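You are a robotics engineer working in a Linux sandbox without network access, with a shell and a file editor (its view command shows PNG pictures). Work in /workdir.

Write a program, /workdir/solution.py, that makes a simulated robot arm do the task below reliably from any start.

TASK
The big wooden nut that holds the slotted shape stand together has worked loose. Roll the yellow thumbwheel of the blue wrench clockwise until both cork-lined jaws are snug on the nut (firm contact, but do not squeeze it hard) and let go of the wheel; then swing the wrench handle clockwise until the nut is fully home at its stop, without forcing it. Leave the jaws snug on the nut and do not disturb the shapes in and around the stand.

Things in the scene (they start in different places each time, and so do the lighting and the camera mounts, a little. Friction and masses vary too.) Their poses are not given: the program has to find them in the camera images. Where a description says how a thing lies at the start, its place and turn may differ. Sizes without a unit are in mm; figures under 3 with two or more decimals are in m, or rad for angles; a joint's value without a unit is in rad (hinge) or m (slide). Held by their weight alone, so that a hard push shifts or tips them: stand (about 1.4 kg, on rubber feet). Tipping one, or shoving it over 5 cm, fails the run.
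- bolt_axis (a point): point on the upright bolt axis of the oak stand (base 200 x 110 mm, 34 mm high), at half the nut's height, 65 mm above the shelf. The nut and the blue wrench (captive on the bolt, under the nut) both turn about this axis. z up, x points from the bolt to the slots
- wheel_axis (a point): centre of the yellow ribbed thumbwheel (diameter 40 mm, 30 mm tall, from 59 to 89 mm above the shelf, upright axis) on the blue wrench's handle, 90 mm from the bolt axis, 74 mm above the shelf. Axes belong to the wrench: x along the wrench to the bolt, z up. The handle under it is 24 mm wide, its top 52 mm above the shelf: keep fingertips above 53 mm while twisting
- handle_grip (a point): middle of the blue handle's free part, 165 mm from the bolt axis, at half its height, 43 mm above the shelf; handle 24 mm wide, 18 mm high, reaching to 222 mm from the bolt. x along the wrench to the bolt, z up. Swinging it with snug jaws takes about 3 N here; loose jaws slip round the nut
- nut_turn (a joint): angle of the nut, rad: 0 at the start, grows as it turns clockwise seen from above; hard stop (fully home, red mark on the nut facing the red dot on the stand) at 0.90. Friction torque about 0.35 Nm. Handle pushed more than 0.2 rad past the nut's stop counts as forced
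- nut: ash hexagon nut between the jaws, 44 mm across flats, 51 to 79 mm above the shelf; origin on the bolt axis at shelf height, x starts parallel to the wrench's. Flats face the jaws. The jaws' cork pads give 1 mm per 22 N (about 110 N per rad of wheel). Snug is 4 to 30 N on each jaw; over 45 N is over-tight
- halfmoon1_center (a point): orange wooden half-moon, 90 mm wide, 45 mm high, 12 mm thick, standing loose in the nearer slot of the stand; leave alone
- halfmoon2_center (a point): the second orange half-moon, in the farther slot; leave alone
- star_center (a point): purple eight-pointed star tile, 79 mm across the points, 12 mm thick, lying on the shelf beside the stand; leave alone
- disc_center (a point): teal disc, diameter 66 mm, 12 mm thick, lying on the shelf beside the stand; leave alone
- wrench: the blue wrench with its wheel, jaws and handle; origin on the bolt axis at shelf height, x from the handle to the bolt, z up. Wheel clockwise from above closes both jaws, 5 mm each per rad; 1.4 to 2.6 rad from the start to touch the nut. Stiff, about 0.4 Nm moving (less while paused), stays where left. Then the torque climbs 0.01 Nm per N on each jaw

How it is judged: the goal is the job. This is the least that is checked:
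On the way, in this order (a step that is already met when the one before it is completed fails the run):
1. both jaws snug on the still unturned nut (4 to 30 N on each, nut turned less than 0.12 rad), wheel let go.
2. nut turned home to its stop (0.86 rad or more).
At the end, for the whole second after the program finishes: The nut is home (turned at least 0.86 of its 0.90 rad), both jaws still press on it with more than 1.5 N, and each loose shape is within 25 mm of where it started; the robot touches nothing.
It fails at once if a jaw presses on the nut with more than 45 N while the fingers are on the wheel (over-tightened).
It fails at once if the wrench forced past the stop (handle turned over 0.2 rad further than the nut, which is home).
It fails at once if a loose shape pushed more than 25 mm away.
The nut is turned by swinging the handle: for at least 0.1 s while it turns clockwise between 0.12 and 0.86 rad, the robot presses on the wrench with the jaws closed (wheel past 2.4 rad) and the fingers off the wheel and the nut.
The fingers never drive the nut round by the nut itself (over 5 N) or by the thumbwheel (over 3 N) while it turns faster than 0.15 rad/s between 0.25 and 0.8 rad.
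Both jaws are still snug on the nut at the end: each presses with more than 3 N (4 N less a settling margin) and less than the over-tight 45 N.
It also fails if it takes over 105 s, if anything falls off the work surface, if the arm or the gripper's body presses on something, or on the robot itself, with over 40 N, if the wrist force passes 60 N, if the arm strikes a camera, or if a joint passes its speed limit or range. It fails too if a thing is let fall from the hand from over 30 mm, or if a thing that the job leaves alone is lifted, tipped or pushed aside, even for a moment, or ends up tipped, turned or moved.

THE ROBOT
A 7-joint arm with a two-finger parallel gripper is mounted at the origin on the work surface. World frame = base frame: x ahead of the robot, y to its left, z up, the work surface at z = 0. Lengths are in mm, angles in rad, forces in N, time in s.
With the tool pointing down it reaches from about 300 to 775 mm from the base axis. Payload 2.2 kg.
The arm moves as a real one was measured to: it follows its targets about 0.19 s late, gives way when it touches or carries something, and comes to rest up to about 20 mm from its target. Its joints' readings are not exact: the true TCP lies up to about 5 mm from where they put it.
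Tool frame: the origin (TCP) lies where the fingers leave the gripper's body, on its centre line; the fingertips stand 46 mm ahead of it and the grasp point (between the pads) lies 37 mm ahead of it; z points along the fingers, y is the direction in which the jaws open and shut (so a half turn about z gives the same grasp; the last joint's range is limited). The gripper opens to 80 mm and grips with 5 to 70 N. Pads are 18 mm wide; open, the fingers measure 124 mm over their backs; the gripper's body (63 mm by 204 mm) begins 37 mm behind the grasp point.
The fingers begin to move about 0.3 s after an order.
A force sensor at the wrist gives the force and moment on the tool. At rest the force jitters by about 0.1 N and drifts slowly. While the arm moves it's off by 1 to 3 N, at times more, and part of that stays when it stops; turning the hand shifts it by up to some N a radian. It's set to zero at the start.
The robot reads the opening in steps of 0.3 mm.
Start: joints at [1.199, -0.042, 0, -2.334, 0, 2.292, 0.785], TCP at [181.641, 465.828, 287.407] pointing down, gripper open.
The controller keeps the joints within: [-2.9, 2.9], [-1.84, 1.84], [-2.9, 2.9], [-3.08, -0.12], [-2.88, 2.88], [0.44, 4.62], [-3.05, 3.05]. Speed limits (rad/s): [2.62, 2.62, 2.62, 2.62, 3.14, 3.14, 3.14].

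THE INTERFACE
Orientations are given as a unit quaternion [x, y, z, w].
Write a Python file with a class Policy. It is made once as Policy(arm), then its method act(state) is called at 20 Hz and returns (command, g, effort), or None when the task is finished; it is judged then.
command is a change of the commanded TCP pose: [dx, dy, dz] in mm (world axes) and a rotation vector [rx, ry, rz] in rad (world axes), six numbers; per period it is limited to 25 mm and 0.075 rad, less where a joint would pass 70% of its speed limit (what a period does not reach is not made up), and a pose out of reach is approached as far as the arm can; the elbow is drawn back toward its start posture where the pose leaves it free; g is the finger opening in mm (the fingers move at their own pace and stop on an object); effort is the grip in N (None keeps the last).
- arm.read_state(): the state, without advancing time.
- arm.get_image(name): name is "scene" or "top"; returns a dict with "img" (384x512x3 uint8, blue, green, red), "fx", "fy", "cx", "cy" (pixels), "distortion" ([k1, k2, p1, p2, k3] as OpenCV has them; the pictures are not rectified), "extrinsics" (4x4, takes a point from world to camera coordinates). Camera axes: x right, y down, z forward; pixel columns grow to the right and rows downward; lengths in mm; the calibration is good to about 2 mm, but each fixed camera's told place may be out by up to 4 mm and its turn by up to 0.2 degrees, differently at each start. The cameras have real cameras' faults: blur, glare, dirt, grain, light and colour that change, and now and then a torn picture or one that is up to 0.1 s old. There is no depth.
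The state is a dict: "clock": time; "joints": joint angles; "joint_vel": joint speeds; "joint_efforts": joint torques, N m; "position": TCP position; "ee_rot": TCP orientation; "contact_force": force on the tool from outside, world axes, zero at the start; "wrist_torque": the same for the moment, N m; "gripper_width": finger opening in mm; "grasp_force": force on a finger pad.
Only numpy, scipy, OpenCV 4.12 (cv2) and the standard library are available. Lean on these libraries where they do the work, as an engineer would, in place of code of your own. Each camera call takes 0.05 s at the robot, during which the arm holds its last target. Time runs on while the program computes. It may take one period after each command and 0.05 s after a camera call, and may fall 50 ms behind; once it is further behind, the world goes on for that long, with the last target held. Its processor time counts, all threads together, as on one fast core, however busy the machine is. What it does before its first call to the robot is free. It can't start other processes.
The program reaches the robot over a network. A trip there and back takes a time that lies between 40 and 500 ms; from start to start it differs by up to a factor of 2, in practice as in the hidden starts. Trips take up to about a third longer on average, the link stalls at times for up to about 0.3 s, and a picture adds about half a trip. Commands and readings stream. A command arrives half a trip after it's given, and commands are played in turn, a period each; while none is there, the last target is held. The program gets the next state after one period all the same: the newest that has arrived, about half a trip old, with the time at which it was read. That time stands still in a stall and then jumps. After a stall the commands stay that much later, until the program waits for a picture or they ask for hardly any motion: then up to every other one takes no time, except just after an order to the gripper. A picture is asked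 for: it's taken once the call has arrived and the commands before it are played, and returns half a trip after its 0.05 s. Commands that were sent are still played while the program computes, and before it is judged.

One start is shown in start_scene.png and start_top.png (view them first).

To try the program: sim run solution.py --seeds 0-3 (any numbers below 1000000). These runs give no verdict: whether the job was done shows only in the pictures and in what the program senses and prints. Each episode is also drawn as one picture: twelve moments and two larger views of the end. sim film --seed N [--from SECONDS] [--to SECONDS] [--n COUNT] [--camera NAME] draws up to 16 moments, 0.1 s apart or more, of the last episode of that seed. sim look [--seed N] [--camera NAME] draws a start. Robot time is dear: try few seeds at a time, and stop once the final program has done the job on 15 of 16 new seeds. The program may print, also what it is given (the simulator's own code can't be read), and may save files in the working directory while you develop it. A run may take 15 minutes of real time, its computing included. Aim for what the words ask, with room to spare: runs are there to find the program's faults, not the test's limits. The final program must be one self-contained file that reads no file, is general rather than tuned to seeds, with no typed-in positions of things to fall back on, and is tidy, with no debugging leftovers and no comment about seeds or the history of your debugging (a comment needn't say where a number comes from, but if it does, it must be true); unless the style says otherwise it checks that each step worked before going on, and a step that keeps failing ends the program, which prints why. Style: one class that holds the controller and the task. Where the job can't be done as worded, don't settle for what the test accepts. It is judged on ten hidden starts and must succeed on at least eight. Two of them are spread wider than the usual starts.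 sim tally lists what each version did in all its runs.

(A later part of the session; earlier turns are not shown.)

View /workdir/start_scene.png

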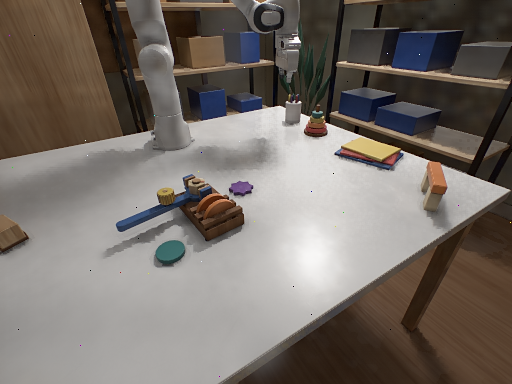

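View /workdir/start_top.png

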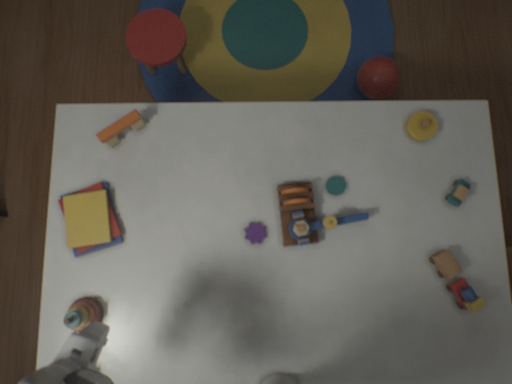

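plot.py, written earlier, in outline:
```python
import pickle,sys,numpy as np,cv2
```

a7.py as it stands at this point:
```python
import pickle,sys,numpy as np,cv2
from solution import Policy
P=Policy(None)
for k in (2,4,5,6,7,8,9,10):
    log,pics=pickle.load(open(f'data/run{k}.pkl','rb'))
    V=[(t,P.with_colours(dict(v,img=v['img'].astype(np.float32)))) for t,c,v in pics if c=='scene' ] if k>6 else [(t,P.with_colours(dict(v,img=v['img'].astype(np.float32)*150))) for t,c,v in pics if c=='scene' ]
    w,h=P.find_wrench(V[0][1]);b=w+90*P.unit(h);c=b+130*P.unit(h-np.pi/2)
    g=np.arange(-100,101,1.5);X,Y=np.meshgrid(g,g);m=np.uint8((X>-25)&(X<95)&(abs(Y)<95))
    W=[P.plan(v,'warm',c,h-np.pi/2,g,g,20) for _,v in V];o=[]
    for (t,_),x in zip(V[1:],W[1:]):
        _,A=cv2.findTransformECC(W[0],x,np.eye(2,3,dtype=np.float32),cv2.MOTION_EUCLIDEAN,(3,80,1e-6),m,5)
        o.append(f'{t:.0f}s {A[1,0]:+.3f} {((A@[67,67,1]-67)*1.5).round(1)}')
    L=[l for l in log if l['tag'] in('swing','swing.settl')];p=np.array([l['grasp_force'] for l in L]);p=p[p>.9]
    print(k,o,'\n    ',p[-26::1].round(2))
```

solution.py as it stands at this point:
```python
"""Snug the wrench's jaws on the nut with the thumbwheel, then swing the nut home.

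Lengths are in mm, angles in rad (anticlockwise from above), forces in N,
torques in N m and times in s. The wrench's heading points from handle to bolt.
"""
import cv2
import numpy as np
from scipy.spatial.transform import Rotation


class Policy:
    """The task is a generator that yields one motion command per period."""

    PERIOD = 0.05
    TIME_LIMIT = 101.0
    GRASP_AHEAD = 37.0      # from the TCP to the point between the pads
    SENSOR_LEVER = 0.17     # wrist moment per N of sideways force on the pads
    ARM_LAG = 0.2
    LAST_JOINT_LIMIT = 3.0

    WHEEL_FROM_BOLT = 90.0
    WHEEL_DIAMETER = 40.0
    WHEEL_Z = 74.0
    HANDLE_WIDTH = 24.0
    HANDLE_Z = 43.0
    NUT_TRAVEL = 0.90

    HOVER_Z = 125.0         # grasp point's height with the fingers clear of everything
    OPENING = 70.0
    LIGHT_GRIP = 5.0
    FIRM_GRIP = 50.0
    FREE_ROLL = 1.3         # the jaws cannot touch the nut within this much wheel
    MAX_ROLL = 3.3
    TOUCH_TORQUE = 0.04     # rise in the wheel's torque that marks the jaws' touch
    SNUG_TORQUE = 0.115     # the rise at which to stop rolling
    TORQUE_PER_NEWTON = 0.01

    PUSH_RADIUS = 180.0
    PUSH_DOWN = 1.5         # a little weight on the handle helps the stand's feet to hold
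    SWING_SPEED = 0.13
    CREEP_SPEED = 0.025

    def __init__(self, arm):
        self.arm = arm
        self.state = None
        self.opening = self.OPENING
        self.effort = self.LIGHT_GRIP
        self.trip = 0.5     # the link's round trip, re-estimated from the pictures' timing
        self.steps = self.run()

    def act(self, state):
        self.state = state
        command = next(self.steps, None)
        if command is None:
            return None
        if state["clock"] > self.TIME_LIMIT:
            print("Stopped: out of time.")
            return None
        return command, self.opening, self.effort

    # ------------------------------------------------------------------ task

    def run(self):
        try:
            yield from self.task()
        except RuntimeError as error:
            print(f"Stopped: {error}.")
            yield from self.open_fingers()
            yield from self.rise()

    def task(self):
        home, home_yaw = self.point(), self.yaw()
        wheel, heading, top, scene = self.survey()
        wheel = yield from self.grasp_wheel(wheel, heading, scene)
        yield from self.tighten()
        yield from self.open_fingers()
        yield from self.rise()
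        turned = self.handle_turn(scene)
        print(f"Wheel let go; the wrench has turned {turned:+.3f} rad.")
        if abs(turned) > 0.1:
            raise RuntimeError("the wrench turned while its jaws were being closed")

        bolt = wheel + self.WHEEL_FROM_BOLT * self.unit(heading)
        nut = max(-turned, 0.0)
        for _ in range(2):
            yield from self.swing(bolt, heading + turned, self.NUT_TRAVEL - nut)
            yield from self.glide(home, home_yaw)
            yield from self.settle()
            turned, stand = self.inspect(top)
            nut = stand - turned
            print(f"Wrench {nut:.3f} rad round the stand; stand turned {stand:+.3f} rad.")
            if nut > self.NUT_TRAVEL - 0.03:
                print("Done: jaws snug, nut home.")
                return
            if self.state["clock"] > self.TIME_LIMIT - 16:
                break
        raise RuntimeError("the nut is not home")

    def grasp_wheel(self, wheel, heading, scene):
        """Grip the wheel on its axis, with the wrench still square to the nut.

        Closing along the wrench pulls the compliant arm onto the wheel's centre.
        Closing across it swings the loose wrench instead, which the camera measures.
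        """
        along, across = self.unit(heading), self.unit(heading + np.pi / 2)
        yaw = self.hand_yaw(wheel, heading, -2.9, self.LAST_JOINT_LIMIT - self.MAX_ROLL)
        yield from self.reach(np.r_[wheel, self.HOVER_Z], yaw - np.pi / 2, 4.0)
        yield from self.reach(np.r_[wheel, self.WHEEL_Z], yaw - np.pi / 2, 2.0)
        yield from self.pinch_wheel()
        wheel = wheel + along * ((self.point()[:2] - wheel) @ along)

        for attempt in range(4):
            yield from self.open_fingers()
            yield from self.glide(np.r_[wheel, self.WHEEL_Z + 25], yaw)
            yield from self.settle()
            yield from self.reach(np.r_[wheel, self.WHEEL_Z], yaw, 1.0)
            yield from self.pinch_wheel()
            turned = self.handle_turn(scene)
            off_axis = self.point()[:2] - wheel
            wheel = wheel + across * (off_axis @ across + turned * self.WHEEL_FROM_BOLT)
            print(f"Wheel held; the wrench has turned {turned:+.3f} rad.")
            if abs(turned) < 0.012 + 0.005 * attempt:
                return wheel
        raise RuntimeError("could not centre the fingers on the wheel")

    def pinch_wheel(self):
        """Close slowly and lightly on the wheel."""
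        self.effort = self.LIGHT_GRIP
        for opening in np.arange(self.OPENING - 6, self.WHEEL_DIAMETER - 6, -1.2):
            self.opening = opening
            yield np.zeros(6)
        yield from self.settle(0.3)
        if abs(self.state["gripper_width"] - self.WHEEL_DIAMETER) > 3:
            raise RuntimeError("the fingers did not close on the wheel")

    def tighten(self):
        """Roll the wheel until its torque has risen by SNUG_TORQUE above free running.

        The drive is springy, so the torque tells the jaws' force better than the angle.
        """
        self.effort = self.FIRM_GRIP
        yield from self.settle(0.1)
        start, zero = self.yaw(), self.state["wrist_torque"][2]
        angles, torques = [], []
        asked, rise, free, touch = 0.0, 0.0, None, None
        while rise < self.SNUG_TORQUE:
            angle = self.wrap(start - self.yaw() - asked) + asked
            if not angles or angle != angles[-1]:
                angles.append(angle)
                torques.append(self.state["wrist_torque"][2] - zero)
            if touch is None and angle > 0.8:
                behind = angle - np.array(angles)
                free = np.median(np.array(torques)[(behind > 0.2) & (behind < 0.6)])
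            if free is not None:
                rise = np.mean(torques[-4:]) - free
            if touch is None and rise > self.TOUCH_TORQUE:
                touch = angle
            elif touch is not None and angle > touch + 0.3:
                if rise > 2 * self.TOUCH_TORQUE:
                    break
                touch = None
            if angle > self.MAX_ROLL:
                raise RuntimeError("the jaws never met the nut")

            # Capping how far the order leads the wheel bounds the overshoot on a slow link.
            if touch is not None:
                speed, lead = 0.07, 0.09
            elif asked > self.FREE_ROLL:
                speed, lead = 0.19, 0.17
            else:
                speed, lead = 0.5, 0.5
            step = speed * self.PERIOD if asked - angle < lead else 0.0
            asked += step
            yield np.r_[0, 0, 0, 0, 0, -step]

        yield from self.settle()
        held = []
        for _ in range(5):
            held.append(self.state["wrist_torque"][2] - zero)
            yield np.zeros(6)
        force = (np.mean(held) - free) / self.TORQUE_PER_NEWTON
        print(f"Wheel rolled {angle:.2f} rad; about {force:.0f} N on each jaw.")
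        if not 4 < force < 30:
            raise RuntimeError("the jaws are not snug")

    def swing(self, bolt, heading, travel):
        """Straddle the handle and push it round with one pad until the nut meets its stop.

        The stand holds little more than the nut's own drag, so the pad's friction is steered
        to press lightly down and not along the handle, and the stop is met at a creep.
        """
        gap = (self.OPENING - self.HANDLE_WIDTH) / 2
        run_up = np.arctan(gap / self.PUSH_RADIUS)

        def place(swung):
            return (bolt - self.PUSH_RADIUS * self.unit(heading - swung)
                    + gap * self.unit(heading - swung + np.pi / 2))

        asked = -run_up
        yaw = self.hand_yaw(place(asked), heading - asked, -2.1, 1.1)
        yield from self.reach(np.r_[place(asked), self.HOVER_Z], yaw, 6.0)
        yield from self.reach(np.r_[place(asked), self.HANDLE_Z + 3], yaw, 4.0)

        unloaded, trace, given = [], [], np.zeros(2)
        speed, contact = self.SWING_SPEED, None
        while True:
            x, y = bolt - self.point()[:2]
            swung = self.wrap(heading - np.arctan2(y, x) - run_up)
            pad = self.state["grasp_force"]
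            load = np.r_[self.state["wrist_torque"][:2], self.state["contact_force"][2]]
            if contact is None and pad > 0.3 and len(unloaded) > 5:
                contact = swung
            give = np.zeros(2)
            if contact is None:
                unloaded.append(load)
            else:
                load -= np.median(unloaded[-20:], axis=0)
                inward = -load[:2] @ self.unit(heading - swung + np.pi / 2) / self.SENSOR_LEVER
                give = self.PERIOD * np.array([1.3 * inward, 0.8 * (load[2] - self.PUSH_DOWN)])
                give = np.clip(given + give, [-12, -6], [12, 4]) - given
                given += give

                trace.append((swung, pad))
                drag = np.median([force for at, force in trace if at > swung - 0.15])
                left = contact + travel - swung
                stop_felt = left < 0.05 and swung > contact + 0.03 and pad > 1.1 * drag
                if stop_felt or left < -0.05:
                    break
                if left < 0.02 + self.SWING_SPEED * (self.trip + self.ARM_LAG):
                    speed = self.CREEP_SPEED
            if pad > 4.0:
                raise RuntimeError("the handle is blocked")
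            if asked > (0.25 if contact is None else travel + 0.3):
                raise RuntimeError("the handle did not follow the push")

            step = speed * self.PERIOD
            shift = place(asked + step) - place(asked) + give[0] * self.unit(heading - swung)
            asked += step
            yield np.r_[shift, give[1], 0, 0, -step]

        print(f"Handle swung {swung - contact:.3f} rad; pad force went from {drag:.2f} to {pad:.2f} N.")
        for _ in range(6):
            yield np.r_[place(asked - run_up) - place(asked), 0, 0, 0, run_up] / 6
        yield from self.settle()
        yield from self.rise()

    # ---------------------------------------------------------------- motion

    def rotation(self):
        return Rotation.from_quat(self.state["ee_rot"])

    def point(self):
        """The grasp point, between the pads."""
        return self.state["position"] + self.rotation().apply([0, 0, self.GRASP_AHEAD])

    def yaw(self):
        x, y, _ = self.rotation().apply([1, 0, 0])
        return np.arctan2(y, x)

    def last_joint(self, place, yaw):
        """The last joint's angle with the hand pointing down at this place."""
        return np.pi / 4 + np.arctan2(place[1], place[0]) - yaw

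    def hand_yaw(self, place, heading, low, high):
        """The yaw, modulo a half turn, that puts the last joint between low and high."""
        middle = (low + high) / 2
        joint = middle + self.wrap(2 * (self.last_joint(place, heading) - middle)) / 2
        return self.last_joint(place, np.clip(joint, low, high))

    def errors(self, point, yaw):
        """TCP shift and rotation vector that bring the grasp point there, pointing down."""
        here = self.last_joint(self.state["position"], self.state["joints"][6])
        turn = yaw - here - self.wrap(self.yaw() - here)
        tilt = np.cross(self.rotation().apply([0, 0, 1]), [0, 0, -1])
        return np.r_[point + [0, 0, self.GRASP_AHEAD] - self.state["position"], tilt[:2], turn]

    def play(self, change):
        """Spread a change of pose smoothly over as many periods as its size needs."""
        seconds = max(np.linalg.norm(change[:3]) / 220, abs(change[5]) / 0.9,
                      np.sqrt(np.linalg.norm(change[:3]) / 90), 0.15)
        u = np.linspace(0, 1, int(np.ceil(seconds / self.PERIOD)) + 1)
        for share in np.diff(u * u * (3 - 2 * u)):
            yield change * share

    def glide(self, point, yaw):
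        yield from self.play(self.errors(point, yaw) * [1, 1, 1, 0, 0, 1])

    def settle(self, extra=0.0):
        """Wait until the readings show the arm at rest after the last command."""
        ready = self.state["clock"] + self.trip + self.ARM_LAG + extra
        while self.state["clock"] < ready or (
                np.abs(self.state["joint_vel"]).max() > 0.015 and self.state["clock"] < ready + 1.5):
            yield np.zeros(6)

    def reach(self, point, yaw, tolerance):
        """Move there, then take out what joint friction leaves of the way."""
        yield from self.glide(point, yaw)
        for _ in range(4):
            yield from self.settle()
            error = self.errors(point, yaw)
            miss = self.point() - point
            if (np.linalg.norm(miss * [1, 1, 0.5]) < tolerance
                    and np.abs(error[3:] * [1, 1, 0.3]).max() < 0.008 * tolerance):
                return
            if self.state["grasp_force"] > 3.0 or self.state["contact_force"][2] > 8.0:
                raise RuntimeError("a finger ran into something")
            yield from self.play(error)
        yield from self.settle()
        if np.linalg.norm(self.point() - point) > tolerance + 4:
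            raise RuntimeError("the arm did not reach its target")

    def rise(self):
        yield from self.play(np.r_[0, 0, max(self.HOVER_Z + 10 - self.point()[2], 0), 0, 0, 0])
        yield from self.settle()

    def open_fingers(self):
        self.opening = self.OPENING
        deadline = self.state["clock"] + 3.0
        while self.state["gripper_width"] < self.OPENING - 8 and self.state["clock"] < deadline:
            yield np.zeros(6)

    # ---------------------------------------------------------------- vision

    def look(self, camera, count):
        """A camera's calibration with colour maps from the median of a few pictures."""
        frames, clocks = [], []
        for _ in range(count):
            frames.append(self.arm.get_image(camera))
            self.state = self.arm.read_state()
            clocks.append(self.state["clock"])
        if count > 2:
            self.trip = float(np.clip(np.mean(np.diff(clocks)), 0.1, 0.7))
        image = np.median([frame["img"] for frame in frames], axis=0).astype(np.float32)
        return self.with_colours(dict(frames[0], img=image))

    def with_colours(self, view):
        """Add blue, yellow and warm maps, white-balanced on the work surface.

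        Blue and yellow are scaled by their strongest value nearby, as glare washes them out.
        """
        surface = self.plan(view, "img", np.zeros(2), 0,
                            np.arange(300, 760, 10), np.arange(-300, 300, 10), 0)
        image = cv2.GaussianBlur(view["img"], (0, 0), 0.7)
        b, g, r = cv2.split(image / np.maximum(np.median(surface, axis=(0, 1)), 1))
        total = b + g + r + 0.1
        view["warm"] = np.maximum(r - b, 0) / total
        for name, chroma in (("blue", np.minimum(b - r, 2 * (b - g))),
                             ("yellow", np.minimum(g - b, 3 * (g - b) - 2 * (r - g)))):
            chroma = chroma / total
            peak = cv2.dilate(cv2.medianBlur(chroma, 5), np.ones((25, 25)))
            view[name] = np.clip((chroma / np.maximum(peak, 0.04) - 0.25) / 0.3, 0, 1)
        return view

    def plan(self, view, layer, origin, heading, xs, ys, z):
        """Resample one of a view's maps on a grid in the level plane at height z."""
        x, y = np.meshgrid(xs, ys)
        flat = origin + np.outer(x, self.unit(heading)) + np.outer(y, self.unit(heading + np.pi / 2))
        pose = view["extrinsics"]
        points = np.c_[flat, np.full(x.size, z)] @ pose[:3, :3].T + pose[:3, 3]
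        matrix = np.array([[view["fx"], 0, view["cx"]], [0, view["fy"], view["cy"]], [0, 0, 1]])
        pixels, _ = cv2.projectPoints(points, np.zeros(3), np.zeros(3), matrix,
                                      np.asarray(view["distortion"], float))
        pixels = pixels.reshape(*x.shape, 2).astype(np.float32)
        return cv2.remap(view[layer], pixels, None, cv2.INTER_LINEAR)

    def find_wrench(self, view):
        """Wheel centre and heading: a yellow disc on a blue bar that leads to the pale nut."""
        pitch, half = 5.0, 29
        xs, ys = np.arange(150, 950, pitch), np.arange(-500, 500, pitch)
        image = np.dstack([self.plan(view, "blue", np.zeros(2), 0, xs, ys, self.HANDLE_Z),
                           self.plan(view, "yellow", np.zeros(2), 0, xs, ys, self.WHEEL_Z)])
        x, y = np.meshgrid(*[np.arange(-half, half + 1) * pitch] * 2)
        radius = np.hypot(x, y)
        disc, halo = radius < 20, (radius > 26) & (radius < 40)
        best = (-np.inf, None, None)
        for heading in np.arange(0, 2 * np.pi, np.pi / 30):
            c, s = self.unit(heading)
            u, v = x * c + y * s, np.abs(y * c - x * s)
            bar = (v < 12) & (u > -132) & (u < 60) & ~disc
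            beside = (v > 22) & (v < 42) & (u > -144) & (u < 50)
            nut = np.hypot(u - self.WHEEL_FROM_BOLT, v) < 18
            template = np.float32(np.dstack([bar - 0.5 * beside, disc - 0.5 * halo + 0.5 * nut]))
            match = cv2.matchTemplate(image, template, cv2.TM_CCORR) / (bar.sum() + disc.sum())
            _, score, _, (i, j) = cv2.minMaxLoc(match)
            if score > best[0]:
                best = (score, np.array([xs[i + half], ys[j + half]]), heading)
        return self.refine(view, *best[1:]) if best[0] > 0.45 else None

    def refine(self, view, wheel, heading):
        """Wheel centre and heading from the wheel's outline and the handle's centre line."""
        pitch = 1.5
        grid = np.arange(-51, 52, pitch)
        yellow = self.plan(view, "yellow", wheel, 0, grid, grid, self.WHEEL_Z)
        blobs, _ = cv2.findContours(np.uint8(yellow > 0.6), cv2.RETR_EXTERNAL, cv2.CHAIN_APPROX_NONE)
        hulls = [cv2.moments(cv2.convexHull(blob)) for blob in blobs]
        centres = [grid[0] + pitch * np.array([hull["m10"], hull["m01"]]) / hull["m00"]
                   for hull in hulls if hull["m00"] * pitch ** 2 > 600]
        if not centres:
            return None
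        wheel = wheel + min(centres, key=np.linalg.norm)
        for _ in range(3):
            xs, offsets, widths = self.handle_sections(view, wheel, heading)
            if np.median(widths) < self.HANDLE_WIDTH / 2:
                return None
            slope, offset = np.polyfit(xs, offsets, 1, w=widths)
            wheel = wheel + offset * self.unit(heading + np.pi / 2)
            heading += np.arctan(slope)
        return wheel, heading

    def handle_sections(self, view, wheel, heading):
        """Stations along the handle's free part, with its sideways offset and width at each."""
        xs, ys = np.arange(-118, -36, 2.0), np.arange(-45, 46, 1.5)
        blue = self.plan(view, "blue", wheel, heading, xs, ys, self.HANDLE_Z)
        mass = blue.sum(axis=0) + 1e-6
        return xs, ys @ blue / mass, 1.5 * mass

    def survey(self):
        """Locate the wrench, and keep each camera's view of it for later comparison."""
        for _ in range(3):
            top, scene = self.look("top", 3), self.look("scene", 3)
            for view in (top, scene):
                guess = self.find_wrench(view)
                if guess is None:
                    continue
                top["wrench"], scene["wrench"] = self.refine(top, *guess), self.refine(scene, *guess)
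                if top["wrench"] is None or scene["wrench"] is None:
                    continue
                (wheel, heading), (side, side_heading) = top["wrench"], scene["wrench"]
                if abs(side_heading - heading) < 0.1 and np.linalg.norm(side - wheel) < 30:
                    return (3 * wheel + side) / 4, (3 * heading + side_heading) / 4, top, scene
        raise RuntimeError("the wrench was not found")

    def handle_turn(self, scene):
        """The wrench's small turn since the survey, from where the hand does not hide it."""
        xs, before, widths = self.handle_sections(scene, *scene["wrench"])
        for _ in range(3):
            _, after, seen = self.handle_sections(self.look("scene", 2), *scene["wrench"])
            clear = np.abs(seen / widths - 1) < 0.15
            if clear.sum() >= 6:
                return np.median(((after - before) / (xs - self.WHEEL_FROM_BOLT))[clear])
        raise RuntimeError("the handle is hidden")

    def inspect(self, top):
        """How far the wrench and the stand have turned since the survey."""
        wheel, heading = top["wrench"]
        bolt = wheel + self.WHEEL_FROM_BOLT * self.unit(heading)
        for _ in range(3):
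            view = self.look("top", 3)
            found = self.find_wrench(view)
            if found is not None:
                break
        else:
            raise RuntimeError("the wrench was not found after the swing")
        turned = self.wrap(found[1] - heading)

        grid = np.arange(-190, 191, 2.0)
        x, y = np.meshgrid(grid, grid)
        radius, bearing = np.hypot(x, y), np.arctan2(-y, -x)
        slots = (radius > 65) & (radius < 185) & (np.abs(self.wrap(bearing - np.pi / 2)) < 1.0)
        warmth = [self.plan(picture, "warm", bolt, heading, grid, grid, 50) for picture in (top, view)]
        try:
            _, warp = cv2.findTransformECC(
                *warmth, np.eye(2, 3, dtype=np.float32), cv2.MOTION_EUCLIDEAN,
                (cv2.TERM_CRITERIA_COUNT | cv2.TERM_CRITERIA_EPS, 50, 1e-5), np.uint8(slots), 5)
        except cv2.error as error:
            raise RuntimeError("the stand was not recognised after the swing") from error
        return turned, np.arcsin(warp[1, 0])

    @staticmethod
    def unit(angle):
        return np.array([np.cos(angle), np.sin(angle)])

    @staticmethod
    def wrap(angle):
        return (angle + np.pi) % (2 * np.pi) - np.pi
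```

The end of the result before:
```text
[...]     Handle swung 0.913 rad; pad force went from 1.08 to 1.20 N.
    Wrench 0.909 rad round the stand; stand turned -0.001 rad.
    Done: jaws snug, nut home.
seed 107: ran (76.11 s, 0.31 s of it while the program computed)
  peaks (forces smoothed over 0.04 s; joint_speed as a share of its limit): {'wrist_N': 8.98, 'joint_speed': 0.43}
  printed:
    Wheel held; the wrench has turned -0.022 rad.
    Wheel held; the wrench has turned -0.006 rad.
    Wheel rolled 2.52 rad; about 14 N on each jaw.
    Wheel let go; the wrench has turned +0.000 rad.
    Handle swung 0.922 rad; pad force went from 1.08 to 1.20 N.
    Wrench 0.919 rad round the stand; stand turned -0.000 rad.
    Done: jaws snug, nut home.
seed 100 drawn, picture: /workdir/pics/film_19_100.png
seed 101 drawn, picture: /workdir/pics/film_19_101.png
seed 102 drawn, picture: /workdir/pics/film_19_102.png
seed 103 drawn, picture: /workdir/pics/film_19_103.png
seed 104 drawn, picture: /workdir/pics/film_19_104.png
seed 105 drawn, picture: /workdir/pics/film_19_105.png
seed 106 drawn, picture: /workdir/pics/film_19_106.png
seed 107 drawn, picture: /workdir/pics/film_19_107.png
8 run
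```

```bash
cd /workdir; cat solution.py hook.py > dev.py; sim run dev.py --seeds 101; python3 - <<'E'
import pickle,numpy as np
from scipy.spatial.transform import Rotation as R
np.set_printoptions(precision=3,suppress=True,linewidth=200)
log,pics=pickle.load(open('data/run11.pkl','rb'))
idx=[i for i,l in enumerate(log) if l['tag']=='swing']
c=[i for i in idx if log[i]['grasp_force']>.05][0]
for rng,p0 in((log[c-2:c+12],log[c]['point']),(log[idx[-1]-70:idx[-1]+14:2],log[idx[-1]]['point'])):
    for l in rng: print('  ',round(l['clock'],2),round(np.linalg.norm((l['point']-p0)[:2])/180,4),round(l['grasp_force'],3),R.from_quat(l['ee_rot']).inv().apply(l['wrist_torque']),l['point'][2].round(1))
    print()
E
```

```text
seed 101: ran (68.63 s, 0.42 s of it while the program computed)
  peaks (forces smoothed over 0.04 s; joint_speed as a share of its limit): {'wrist_N': 7.14, 'joint_speed': 0.44}
  printed:
    Wheel held; the wrench has turned -0.007 rad.
    Wheel rolled 2.17 rad; about 14 N on each jaw.
    Wheel let go; the wrench has turned -0.016 rad.
    Handle swung 0.935 rad; pad force went from 1.06 to 1.06 N.
    Wrench 0.912 rad round the stand; stand turned +0.000 rad.
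    Done: jaws snug, nut home.
    log 11 trip 0.26
seed 101 drawn, picture: /workdir/pics/film_20_101.png
1 run
   48.21 0.0131 0.0 [-0.032 -0.036 -0.06 ] 39.2
   48.23 0.0097 0.0 [-0.04  -0.022 -0.045] 39.3
   48.31 0.0 0.35 [-0.137 -0.059 -0.036] 39.3
   48.36 0.0052 0.565 [-0.231 -0.054 -0.034] 39.3
   48.39 0.0081 0.681 [-0.28  -0.059 -0.045] 39.3
   48.46 0.0132 0.746 [-0.314 -0.056 -0.044] 39.2
   48.51 0.0172 0.781 [-0.339 -0.074 -0.07 ] 39.2
   48.56 0.0217 0.822 [-0.357 -0.081 -0.076] 39.2
   48.6 0.0258 0.854 [-0.364 -0.088 -0.056] 39.1
   48.66 0.0319 0.903 [-0.382 -0.054 -0.066] 39.1
   48.71 0.0373 0.942 [-0.399 -0.07  -0.046] 39.1
   48.76 0.0428 0.992 [-0.401 -0.065 -0.047] 39.1
   48.8 0.0475 1.018 [-0.419 -0.068 -0.038] 39.1
   48.85 0.0531 1.058 [-0.43  -0.075 -0.048] 39.0

   55.21 0.0874 1.112 [-0.497 -0.162  0.002] 38.0
   55.31 0.0766 1.091 [-0.464 -0.102  0.003] 38.0
   55.4 0.0713 1.073 [-0.46  -0.049 -0.004] 38.0
   55.5 0.069 1.062 [-0.445  0.004 -0.021] 38.0
   55.61 0.068 1.056 [-0.44   0.044 -0.032] 38.0
   55.71 0.0671 1.052 [-0.438  0.076 -0.029] 38.0
   55.81 0.0659 1.05 [-0.432  0.112 -0.04 ] 38.0
   55.91 0.0642 1.047 [-0.433  0.113 -0.034] 38.0
   56.01 0.0625 1.045 [-0.431  0.14  -0.05 ] 37.9
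   56.1 0.061 1.044 [-0.445  0.131 -0.047] 38.0
   56.21 0.0591 1.043 [-0.422  0.15  -0.047] 37.9
   56.3 0.0575 1.042 [-0.42   0.135 -0.035] 37.9
   56.38 0.0561 1.042 [-0.421  0.15  -0.028] 37.9
   56.5 0.054 1.042 [-0.429  0.162 -0.031] 37.9
   56.61 0.052 1.045 [-0.436  0.134 -0.053] 37.9
   56.71 0.0499 1.047 [-0.45   0.118 -0.039] 37.9
   56.79 0.0478 1.049 [-0.445  0.099 -0.05 ] 37.9
   56.9 0.0451 1.051 [-0.434  0.088 -0.032] 37.9
   57.01 0.0424 1.054 [-0.441  0.078 -0.035] 37.9
   57.11 0.0397 1.055 [-0.462  0.078 -0.038] 37.9
   57.21 0.0372 1.057 [-0.455  0.063 -0.032] 37.9
   57.28 0.0353 1.058 [-0.463  0.058 -0.021] 37.9
   57.41 0.0321 1.059 [-0.44   0.039 -0.033] 38.0
   57.48 0.0304 1.06 [-0.457  0.035 -0.029] 38.0
   57.6 0.0273 1.062 [-0.461  0.035 -0.016] 38.0
   57.69 0.0249 1.062 [-0.467  0.025 -0.028] 38.0
   57.81 0.0219 1.063 [-0.471  0.022 -0.03 ] 38.0
   57.91 0.0195 1.063 [-0.458  0.017 -0.014] 38.0
   58.01 0.017 1.064 [-0.464  0.027 -0.033] 38.0
   58.1 0.0148 1.064 [-0.464  0.01  -0.023] 38.0
   58.2 0.0123 1.064 [-0.479  0.02  -0.021] 38.0
   58.29 0.01 1.065 [-0.47   0.012 -0.027] 38.0
   58.41 0.0072 1.065 [-0.479  0.008 -0.022] 38.0
   58.51 0.0046 1.065 [-0.472  0.017 -0.023] 38.0
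   58.61 0.0022 1.065 [-0.467  0.012 -0.035] 38.0
   58.7 0.0 1.066 [-0.466 -0.001 -0.02 ] 38.0
   58.8 0.0025 1.066 [-0.461  0.01  -0.016] 38.0
   58.91 0.0042 1.112 [-0.512 -0.338  0.03 ] 38.0
   59.01 0.0021 0.68 [-0.246  0.024 -0.015] 38.0
   59.1 0.0097 0.291 [-0.049  0.115 -0.031] 38.0
   59.21 0.0335 0.012 [ 0.003  0.009 -0.026] 38.3
   59.31 0.0545 0.0 [-0.015 -0.038 -0.02 ] 38.4
```

```bash
cd /workdir; python3 - <<'E'
import pickle,numpy as np
np.set_printoptions(precision=2,suppress=True,linewidth=220)
for k in (2,4,5,6,7,8,9,10,11):
    log,pics=pickle.load(open(f'data/run{k}.pkl','rb'))
    idx=[i for i,l in enumerate(log) if l['tag']=='swing']
    c=[i for i in idx if log[i]['grasp_force']>.05][0];p0=log[c]['point']
    T=[l for l in log if l['tag']=='tight'];P=np.array([l['point'] for l in T])
    print(k,'drift',P[-1]-P[0],'slack',T[0]['cp']-T[0]['position'],' '.join(f"{np.linalg.norm((l['point']-p0)[:2])/.18:.0f}:{l['grasp_force']:.2f}" for l in log[c:c+13]))
E
```

```text
2 drift [-0.52  0.69 -0.09] slack [6.46 0.53 0.85] 0:0.46 4:0.64 9:0.98 11:1.08 15:1.08 18:1.08 24:1.08 29:1.08 35:1.08 40:1.08 47:1.08 53:1.09 58:1.09
4 drift [-2.5  -0.02 -0.12] slack [ 0.89 -0.15 -0.66] 0:0.46 5:0.71 9:0.87 12:1.02 16:1.08 19:1.08 22:1.08 25:1.09 33:1.09 35:1.09 46:1.09 53:1.09 58:1.09
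5 drift [-0.25  1.3  -0.06] slack [ 6.49  0.28 -0.5 ] 0:0.66 4:0.93 6:1.05 9:1.08 12:1.09 16:1.09 22:1.09 27:1.09 31:1.10 34:1.10 43:1.10 51:1.10 57:1.10
6 drift [-0.32  0.25 -0.02] slack [ 6.77 -0.87  0.22] 0:0.11 5:0.56 6:0.70 12:1.02 16:1.09 18:1.09 21:1.09 30:1.09 34:1.10 40:1.10 47:1.10 54:1.10 60:1.10
7 drift [-2.54  0.44 -0.01] slack [ 0.67  0.03 -0.47] 0:0.44 4:0.66 8:0.84 12:0.96 15:1.05 19:1.09 23:1.09 28:1.09 33:1.09 39:1.10 44:1.10 49:1.10 57:1.10
8 drift [-1.17  1.07 -0.07] slack [5.61 1.77 1.25] 0:0.40 5:0.70 8:0.80 13:0.91 16:1.04 20:1.09 25:1.08 31:1.03 35:1.09 41:1.09 48:1.09 54:1.09 60:1.09
9 drift [-0.04  0.76 -0.13] slack [ 6.91  0.56 -0.87] 0:0.26 3:0.52 10:0.99 10:1.05 15:1.08 18:1.08 22:1.08 26:1.09 30:1.09 40:1.09 46:1.09 52:1.09 57:1.09
10 drift [-0.36  1.13 -0.03] slack [6.3  0.19 1.08] 0:0.24 4:0.64 9:1.04 12:1.09 15:1.09 19:1.09 24:1.10 29:1.10 35:1.10 38:1.10 47:1.10 53:1.10 61:1.10
11 drift [-2.54 -0.2  -0.02] slack [ 0.84 -0.08 -0.39] 0:0.35 5:0.57 8:0.68 13:0.75 17:0.78 22:0.82 26:0.85 32:0.90 37:0.94 43:0.99 48:1.02 53:1.06 59:1.09
```

```bash
cd /workdir; python3 - <<'E'
s=open('solution.py').read()
def rep(a,b):
    global s
    assert s.count(a)==1,a
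    s=s.replace(a,b)
rep("SNUG_TORQUE = 0.115 ","SNUG_TORQUE = 0.14  ")
rep("    TORQUE_PER_NEWTON = 0.01\n","    TORQUE_PER_NEWTON = 0.01\n    BRACE = 7.0             # lead of the arm's target against the wheel's reaction\n")
rep("        self.steps = self.run()","        self.drag = np.inf  # pad force while the nut turns, once it has been measured\n        self.steps = self.run()")
rep("yield from self.tighten()","yield from self.tighten(heading)")
rep('''    def tighten(self):''','''    def tighten(self, heading):''')
rep('''better than the angle.
''','''better than the angle.
        It also tries to swing the wrench, so the arm leans against it to keep the jaws square.
''')
rep('''        angles, torques = [], []
''','''        brace = -self.BRACE * self.unit(heading + np.pi / 2)
        angles, torques = [], []
''')
rep("angle > touch + 0.3:","angle > touch + 0.4:")
rep('''            asked += step
            yield np.r_[0, 0, 0, 0, 0, -step]
''','''            share = (min(asked + step, 0.2) - min(asked, 0.2)) / 0.2
            asked += step
            yield np.r_[brace * share, 0, 0, 0, -step]
''')
rep('''        print(f"Wheel rolled {angle''','''        yield from self.play(np.r_[-brace, 0, 0, 0, 0.05])  # unload the wrist before letting go
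        print(f"Wheel rolled {angle''')
rep('''                drag = np.median([force for at, force in trace if at > swung - 0.15])
                left = contact + travel - swung
                stop_felt = left < 0.05 and swung > contact + 0.03 and pad > 1.1 * drag
                if stop_felt or left < -0.05:
                    break
                if left < 0.02 + self.SWING_SPEED''','''                if swung > contact + 0.2:
                    self.drag = np.median([force for at, force in trace if at > swung - 0.15])
                # The jaws wind up on the nut before it starts to turn.
                moved = swung - next((at for at, force in trace if force > 0.95 * self.drag), swung)
                left = travel - moved
                stop_felt = left < 0.06 and pad > 1.1 * self.drag
                if stop_felt or left < -0.05:
                    break
                if left < 0.02 + self.SWING_SPEED''')
rep('''        print(f"Handle swung {swung - contact:.3f} rad; pad force went from {drag:.2f} to {pad:.2f} N.")
''','''        print(f"Nut pushed {moved:.3f} rad after {swung - contact - moved:.3f} rad of wind-up; "
              f"stop {'felt' if stop_felt else 'not felt'}.")
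''')
rep('''        yield from self.settle()
        yield from self.rise()

    # ---''','''        yield from self.settle()
        yield from self.rise()
        return stop_felt

    # ---''')
rep('''        The stand holds little more than the nut's own drag, so the pad's friction is steered
        to press lightly down and not along the handle, and the stop is met at a creep.
''','''        The stand slides easily, so the pad's friction is steered to press lightly down and not
        along the handle, and the stop is met at a creep. Returns whether the stop was felt.
''')
rep("            yield from self.swing(bolt","            stop_felt = yield from self.swing(bolt")
rep("self.NUT_TRAVEL - nut)","max(self.NUT_TRAVEL - nut, 0))")
rep("            if nut > self.NUT_TRAVEL - 0.03:","            if stop_felt and nut > self.NUT_TRAVEL - 0.03:")
rep('RuntimeError("the nut is not home")','RuntimeError("could not confirm that the nut is home")')
open('solution.py','w').write(s)
E
cat solution.py hook.py > dev.py; sim run dev.py --seeds 101,104; python3 - <<'E'
import pickle,numpy as np,os
np.set_printoptions(precision=2,suppress=True,linewidth=220)
for k in (12,13):
    log,pics=pickle.load(open(f'/workdir/data/run{k}.pkl','rb'))
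    idx=[i for i,l in enumerate(log) if l['tag']=='swing']
    c=[i for i in idx if log[i]['grasp_force']>.05][0];p0=log[c]['point']
    T=[l for l in log if l['tag']=='tight'];P=np.array([l['point'] for l in T])
    print(k,T[0]['clock'],'drift',P[-1]-P[0],'slack',T[0]['cp']-T[0]['position'],' '.join(f"{np.linalg.norm((l['point']-p0)[:2])/.18:.0f}:{l['grasp_force']:.2f}" for l in log[c:c+13]))
E
python3 plot.py data/run12.pkl 20 42 z.png;python3 plot.py data/run13.pkl 26 48 z2.png
```

View /workdir/z.png

View /workdir/z2.png

```text
seed 101: ran (68.35 s, 0.42 s of it while the program computed)
  peaks (forces smoothed over 0.04 s; joint_speed as a share of its limit): {'wrist_N': 9.34, 'joint_speed': 0.44}
  printed:
    Wheel held; the wrench has turned -0.007 rad.
    Wheel rolled 2.23 rad; about 16 N on each jaw.
    Wheel let go; the wrench has turned -0.003 rad.
    Nut pushed 0.925 rad after 0.018 rad of wind-up; stop felt.
    Wrench 0.915 rad round the stand; stand turned -0.001 rad.
    Done: jaws snug, nut home.
    log 12 trip 0.27
seed 104: ran (94.08 s, 0.6 s of it while the program computed)
  peaks (forces smoothed over 0.04 s; joint_speed as a share of its limit): {'wrist_N': 12.36, 'joint_speed': 0.45}
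  printed:
    Wheel held; the wrench has turned -0.044 rad.
    Wheel held; the wrench has turned +0.002 rad.
    Wheel rolled 2.25 rad; about 17 N on each jaw.
    Wheel let go; the wrench has turned +0.001 rad.
    Nut pushed 0.951 rad after 0.005 rad of wind-up; stop not felt.
    Wrench 0.904 rad round the stand; stand turned -0.034 rad.
    Nut pushed 0.044 rad after 0.007 rad of wind-up; stop felt.
    Wrench 0.908 rad round the stand; stand turned -0.060 rad.
    Done: jaws snug, nut home.
    log 13 trip 0.3
seed 101 drawn, picture: /workdir/pics/film_22_101.png
seed 104 drawn, picture: /workdir/pics/film_22_104.png
2 run
12 24.0417 drift [ 0.85  0.21 -0.  ] slack [ 1.7   0.04 -0.39] 0:0.37 4:0.65 8:0.81 12:0.94 15:0.98 19:1.03 22:1.07 25:1.09 34:1.09 39:1.09 45:1.09 49:1.09 58:1.09
13 33.8333 drift [ 1.22  0.63 -0.02] slack [ 7.31  1.17 -0.87] 0:0.91 3:1.05 6:1.09 9:1.09 11:1.10 17:1.10 22:1.10 25:1.10 30:1.10 40:1.11 47:1.11 53:1.11 60:1.11
```

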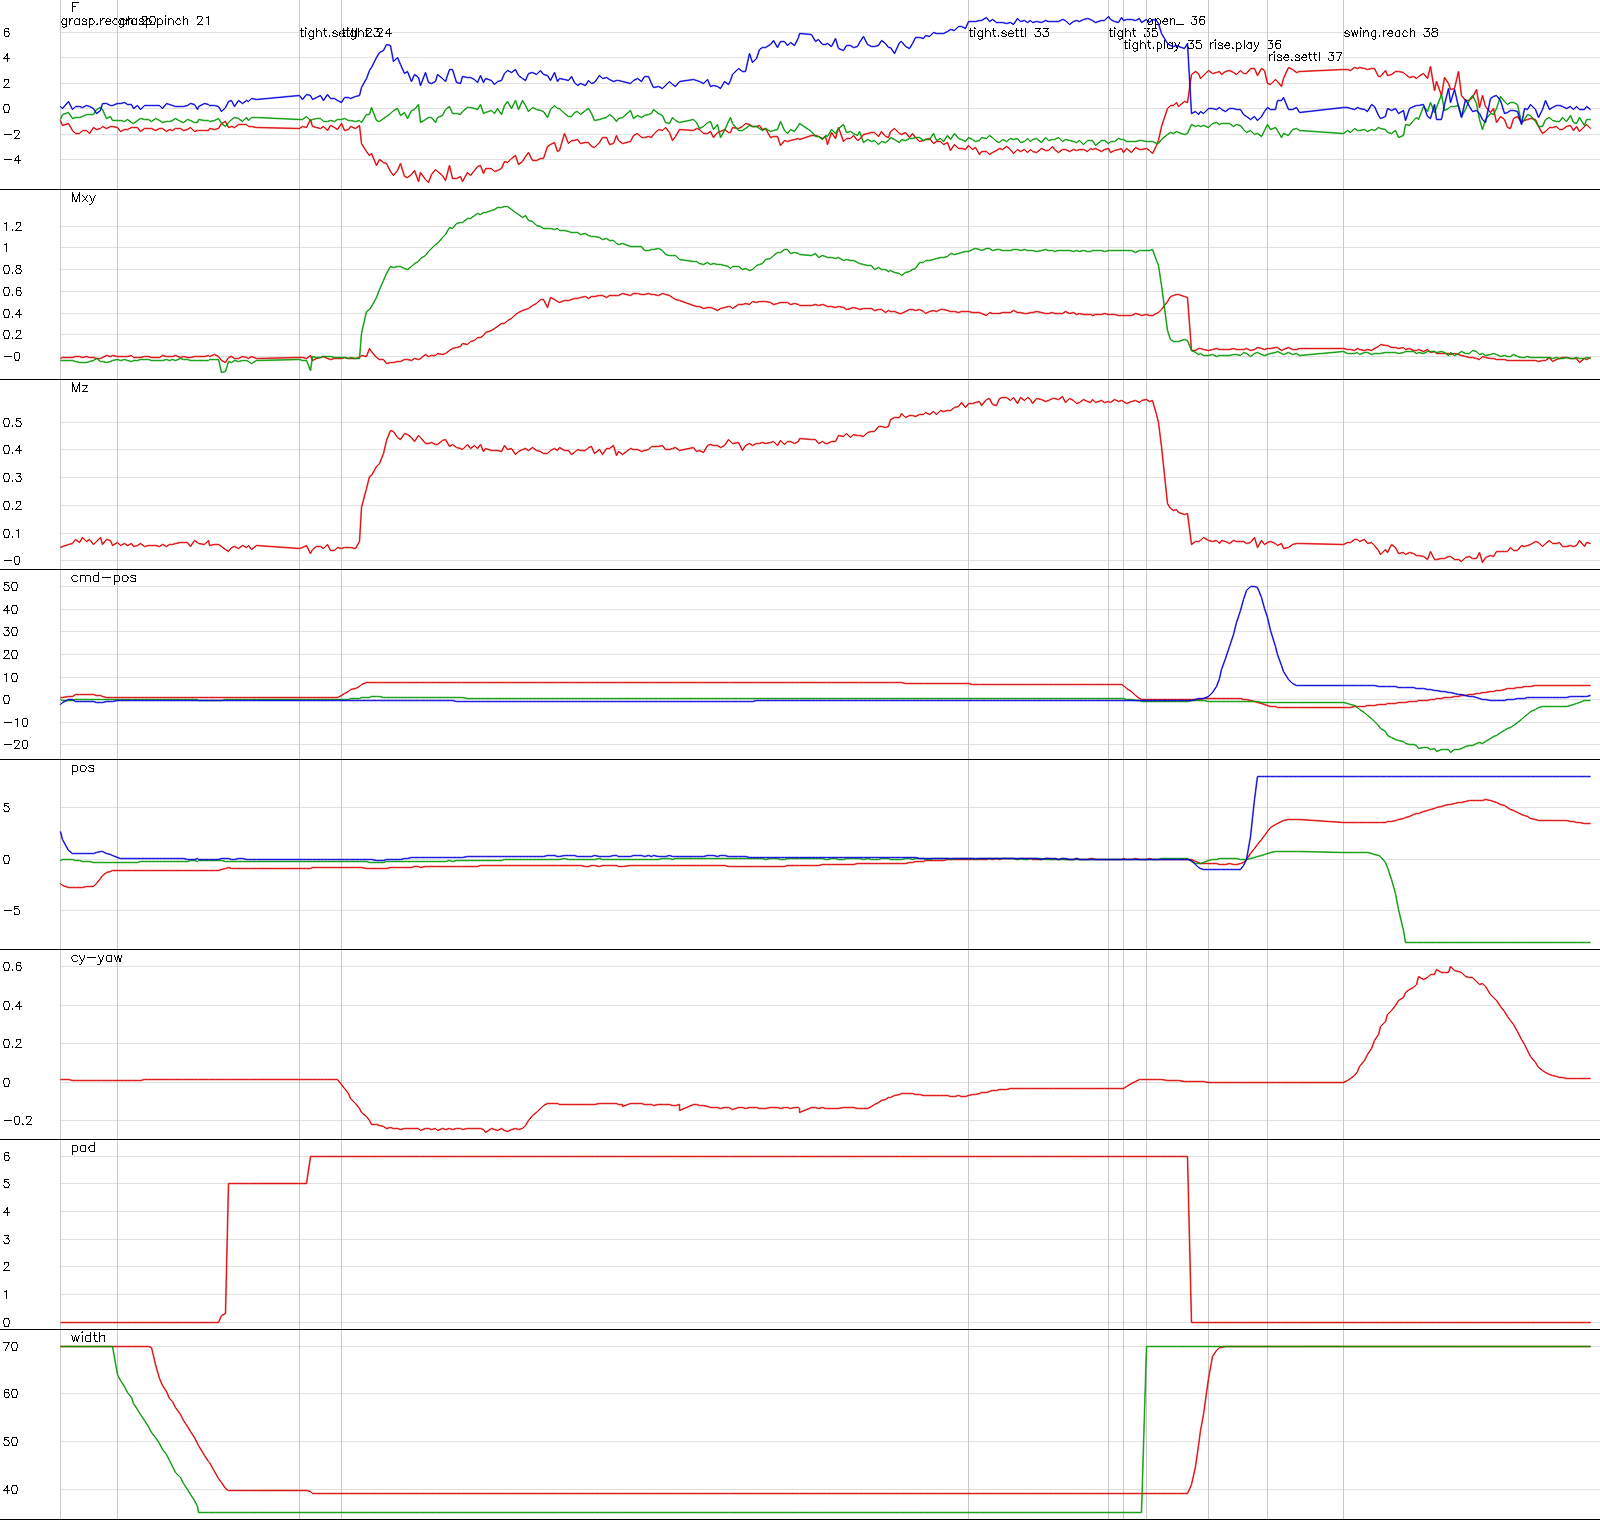

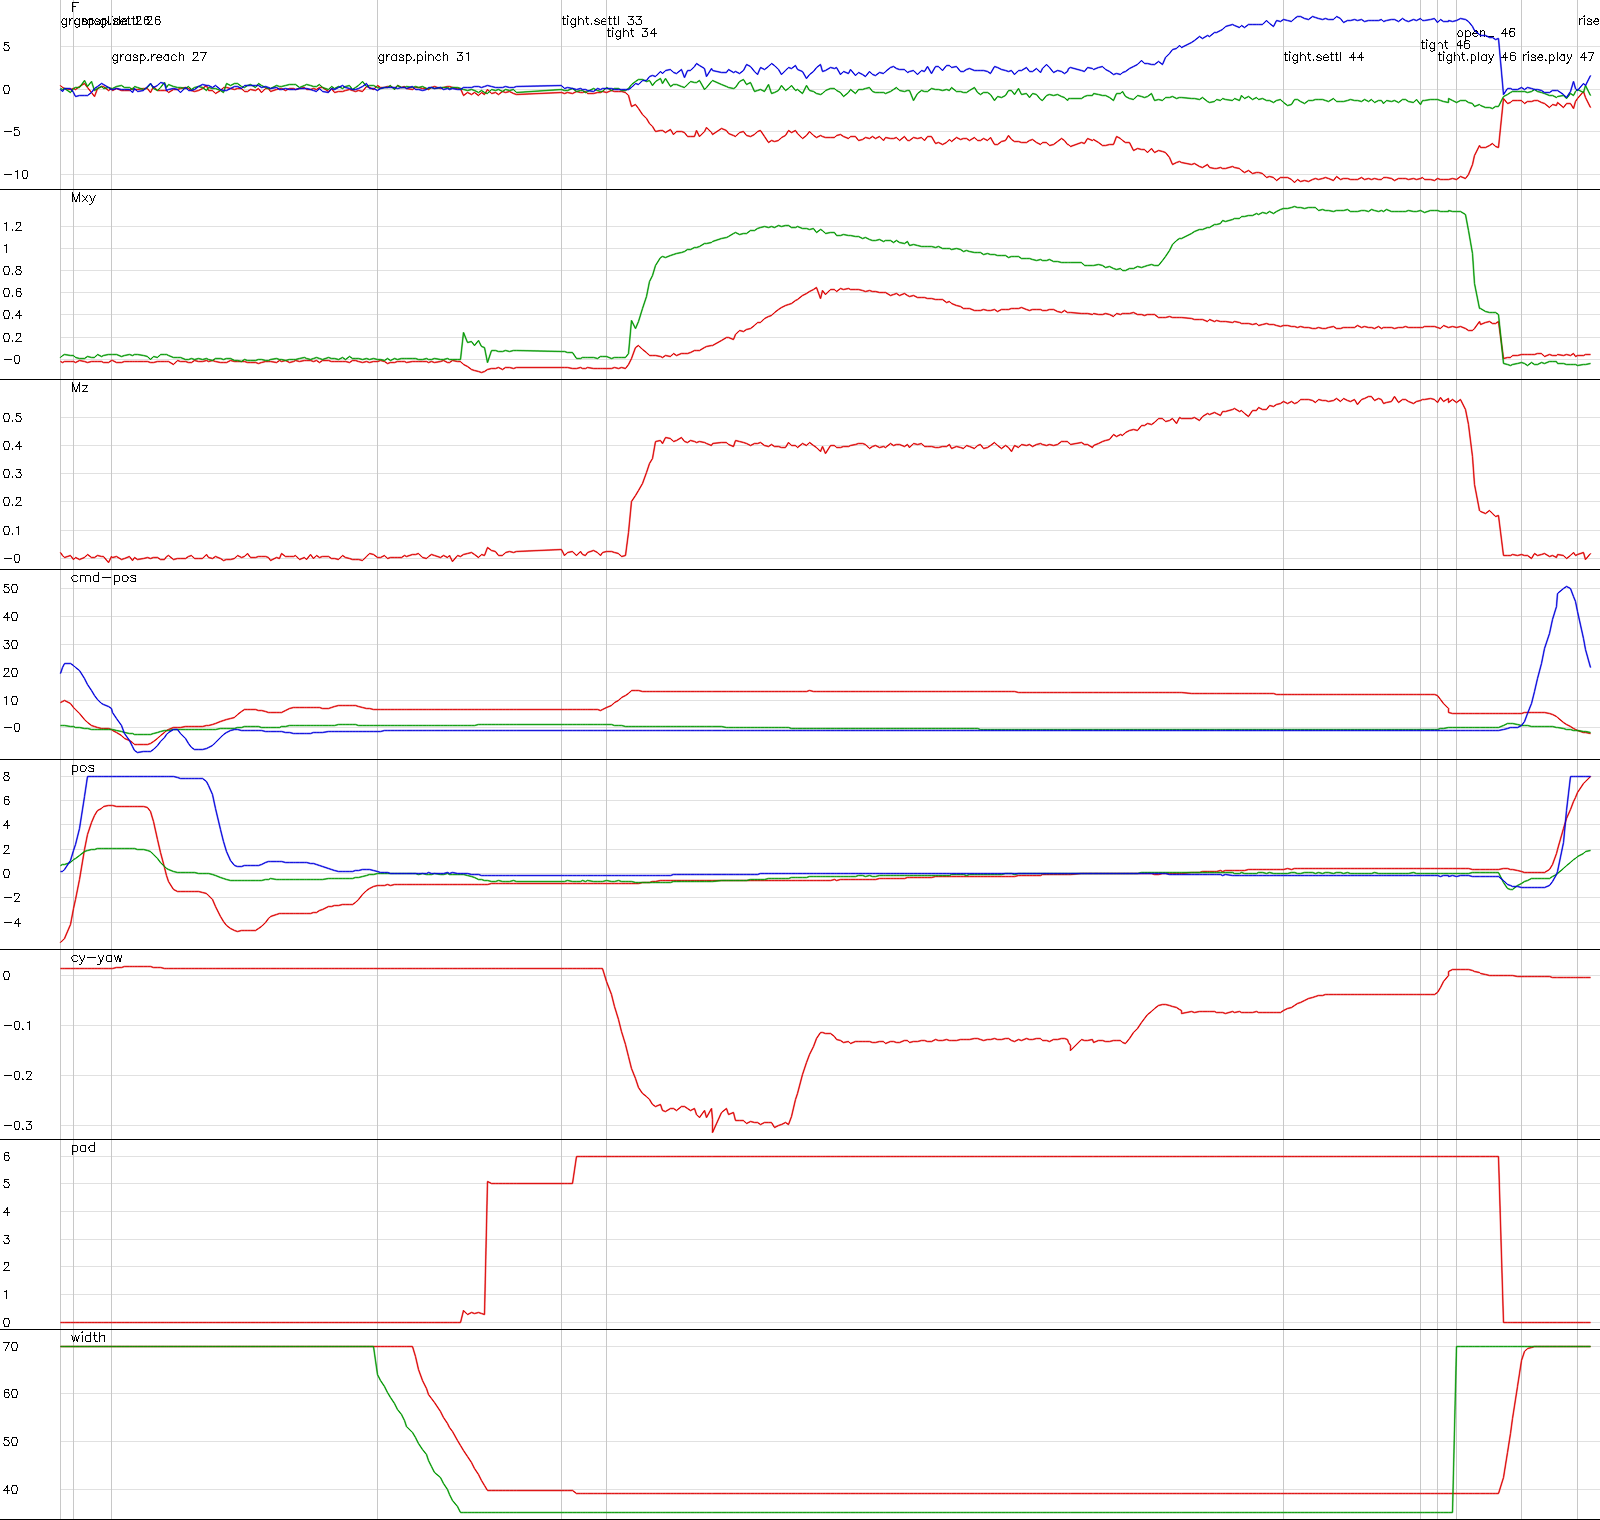

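```bash
cd /workdir; python3 - <<'E'
import pickle,numpy as np
from plot import draw
from scipy.spatial.transform import Rotation as R
np.set_printoptions(precision=3,suppress=True,linewidth=200)
log,_=pickle.load(open('data/run13.pkl','rb'))
L=[l for l in log if l['tag'] in('swing','swing.settl')]
A=lambda k:np.array([l[k] for l in L])
M=np.array([R.from_quat(l['ee_rot']).inv().apply(l['wrist_torque']) for l in L])
draw([('F',A('contact_force')),('Mtool',M),('pad',np.clip(A('grasp_force'),.9,1.5)),('z',np.clip(A('point')[:,2],30,45)),('cz',A('cp')[:,2]-A('position')[:,2])],np.arange(len(L))*.05,A('tag'),'z2.png')
E
sed -i 's/for k in (2,4,5,6,7,8,9,10)/for k in (12,13)/' a7.py; python3 a7.py
```

View /workdir/z2.png

```text
12 ['23s +0.004 [-0.1  0.5]', '38s +0.004 [-0.   0.5]', '67s -0.005 [-0.1 -0.4]'] 
     [1.04 1.04 1.04 1.07 1.07 1.11 1.11 1.12 1.14 1.14 1.13 1.18 1.17 1.16
 1.21 1.19 1.19 1.22 1.22 1.22 1.24 1.13 1.14 1.11 1.05 0.95]
13 ['25s +0.002 [-0.2  0.4]', '33s +0.002 [-0.1  0.4]', '49s +0.000 [-0.2  0.4]', '93s -0.048 [-2.7 -2.7]'] 
     [1.04 1.06 1.03 1.16 1.07 1.14 1.15 1.14 1.13 1.14 1.15 1.18 1.19 1.21
 1.25 1.26 1.27 1.24 1.23 1.24 1.26 1.28 1.24 1.21 1.15 0.96]
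```

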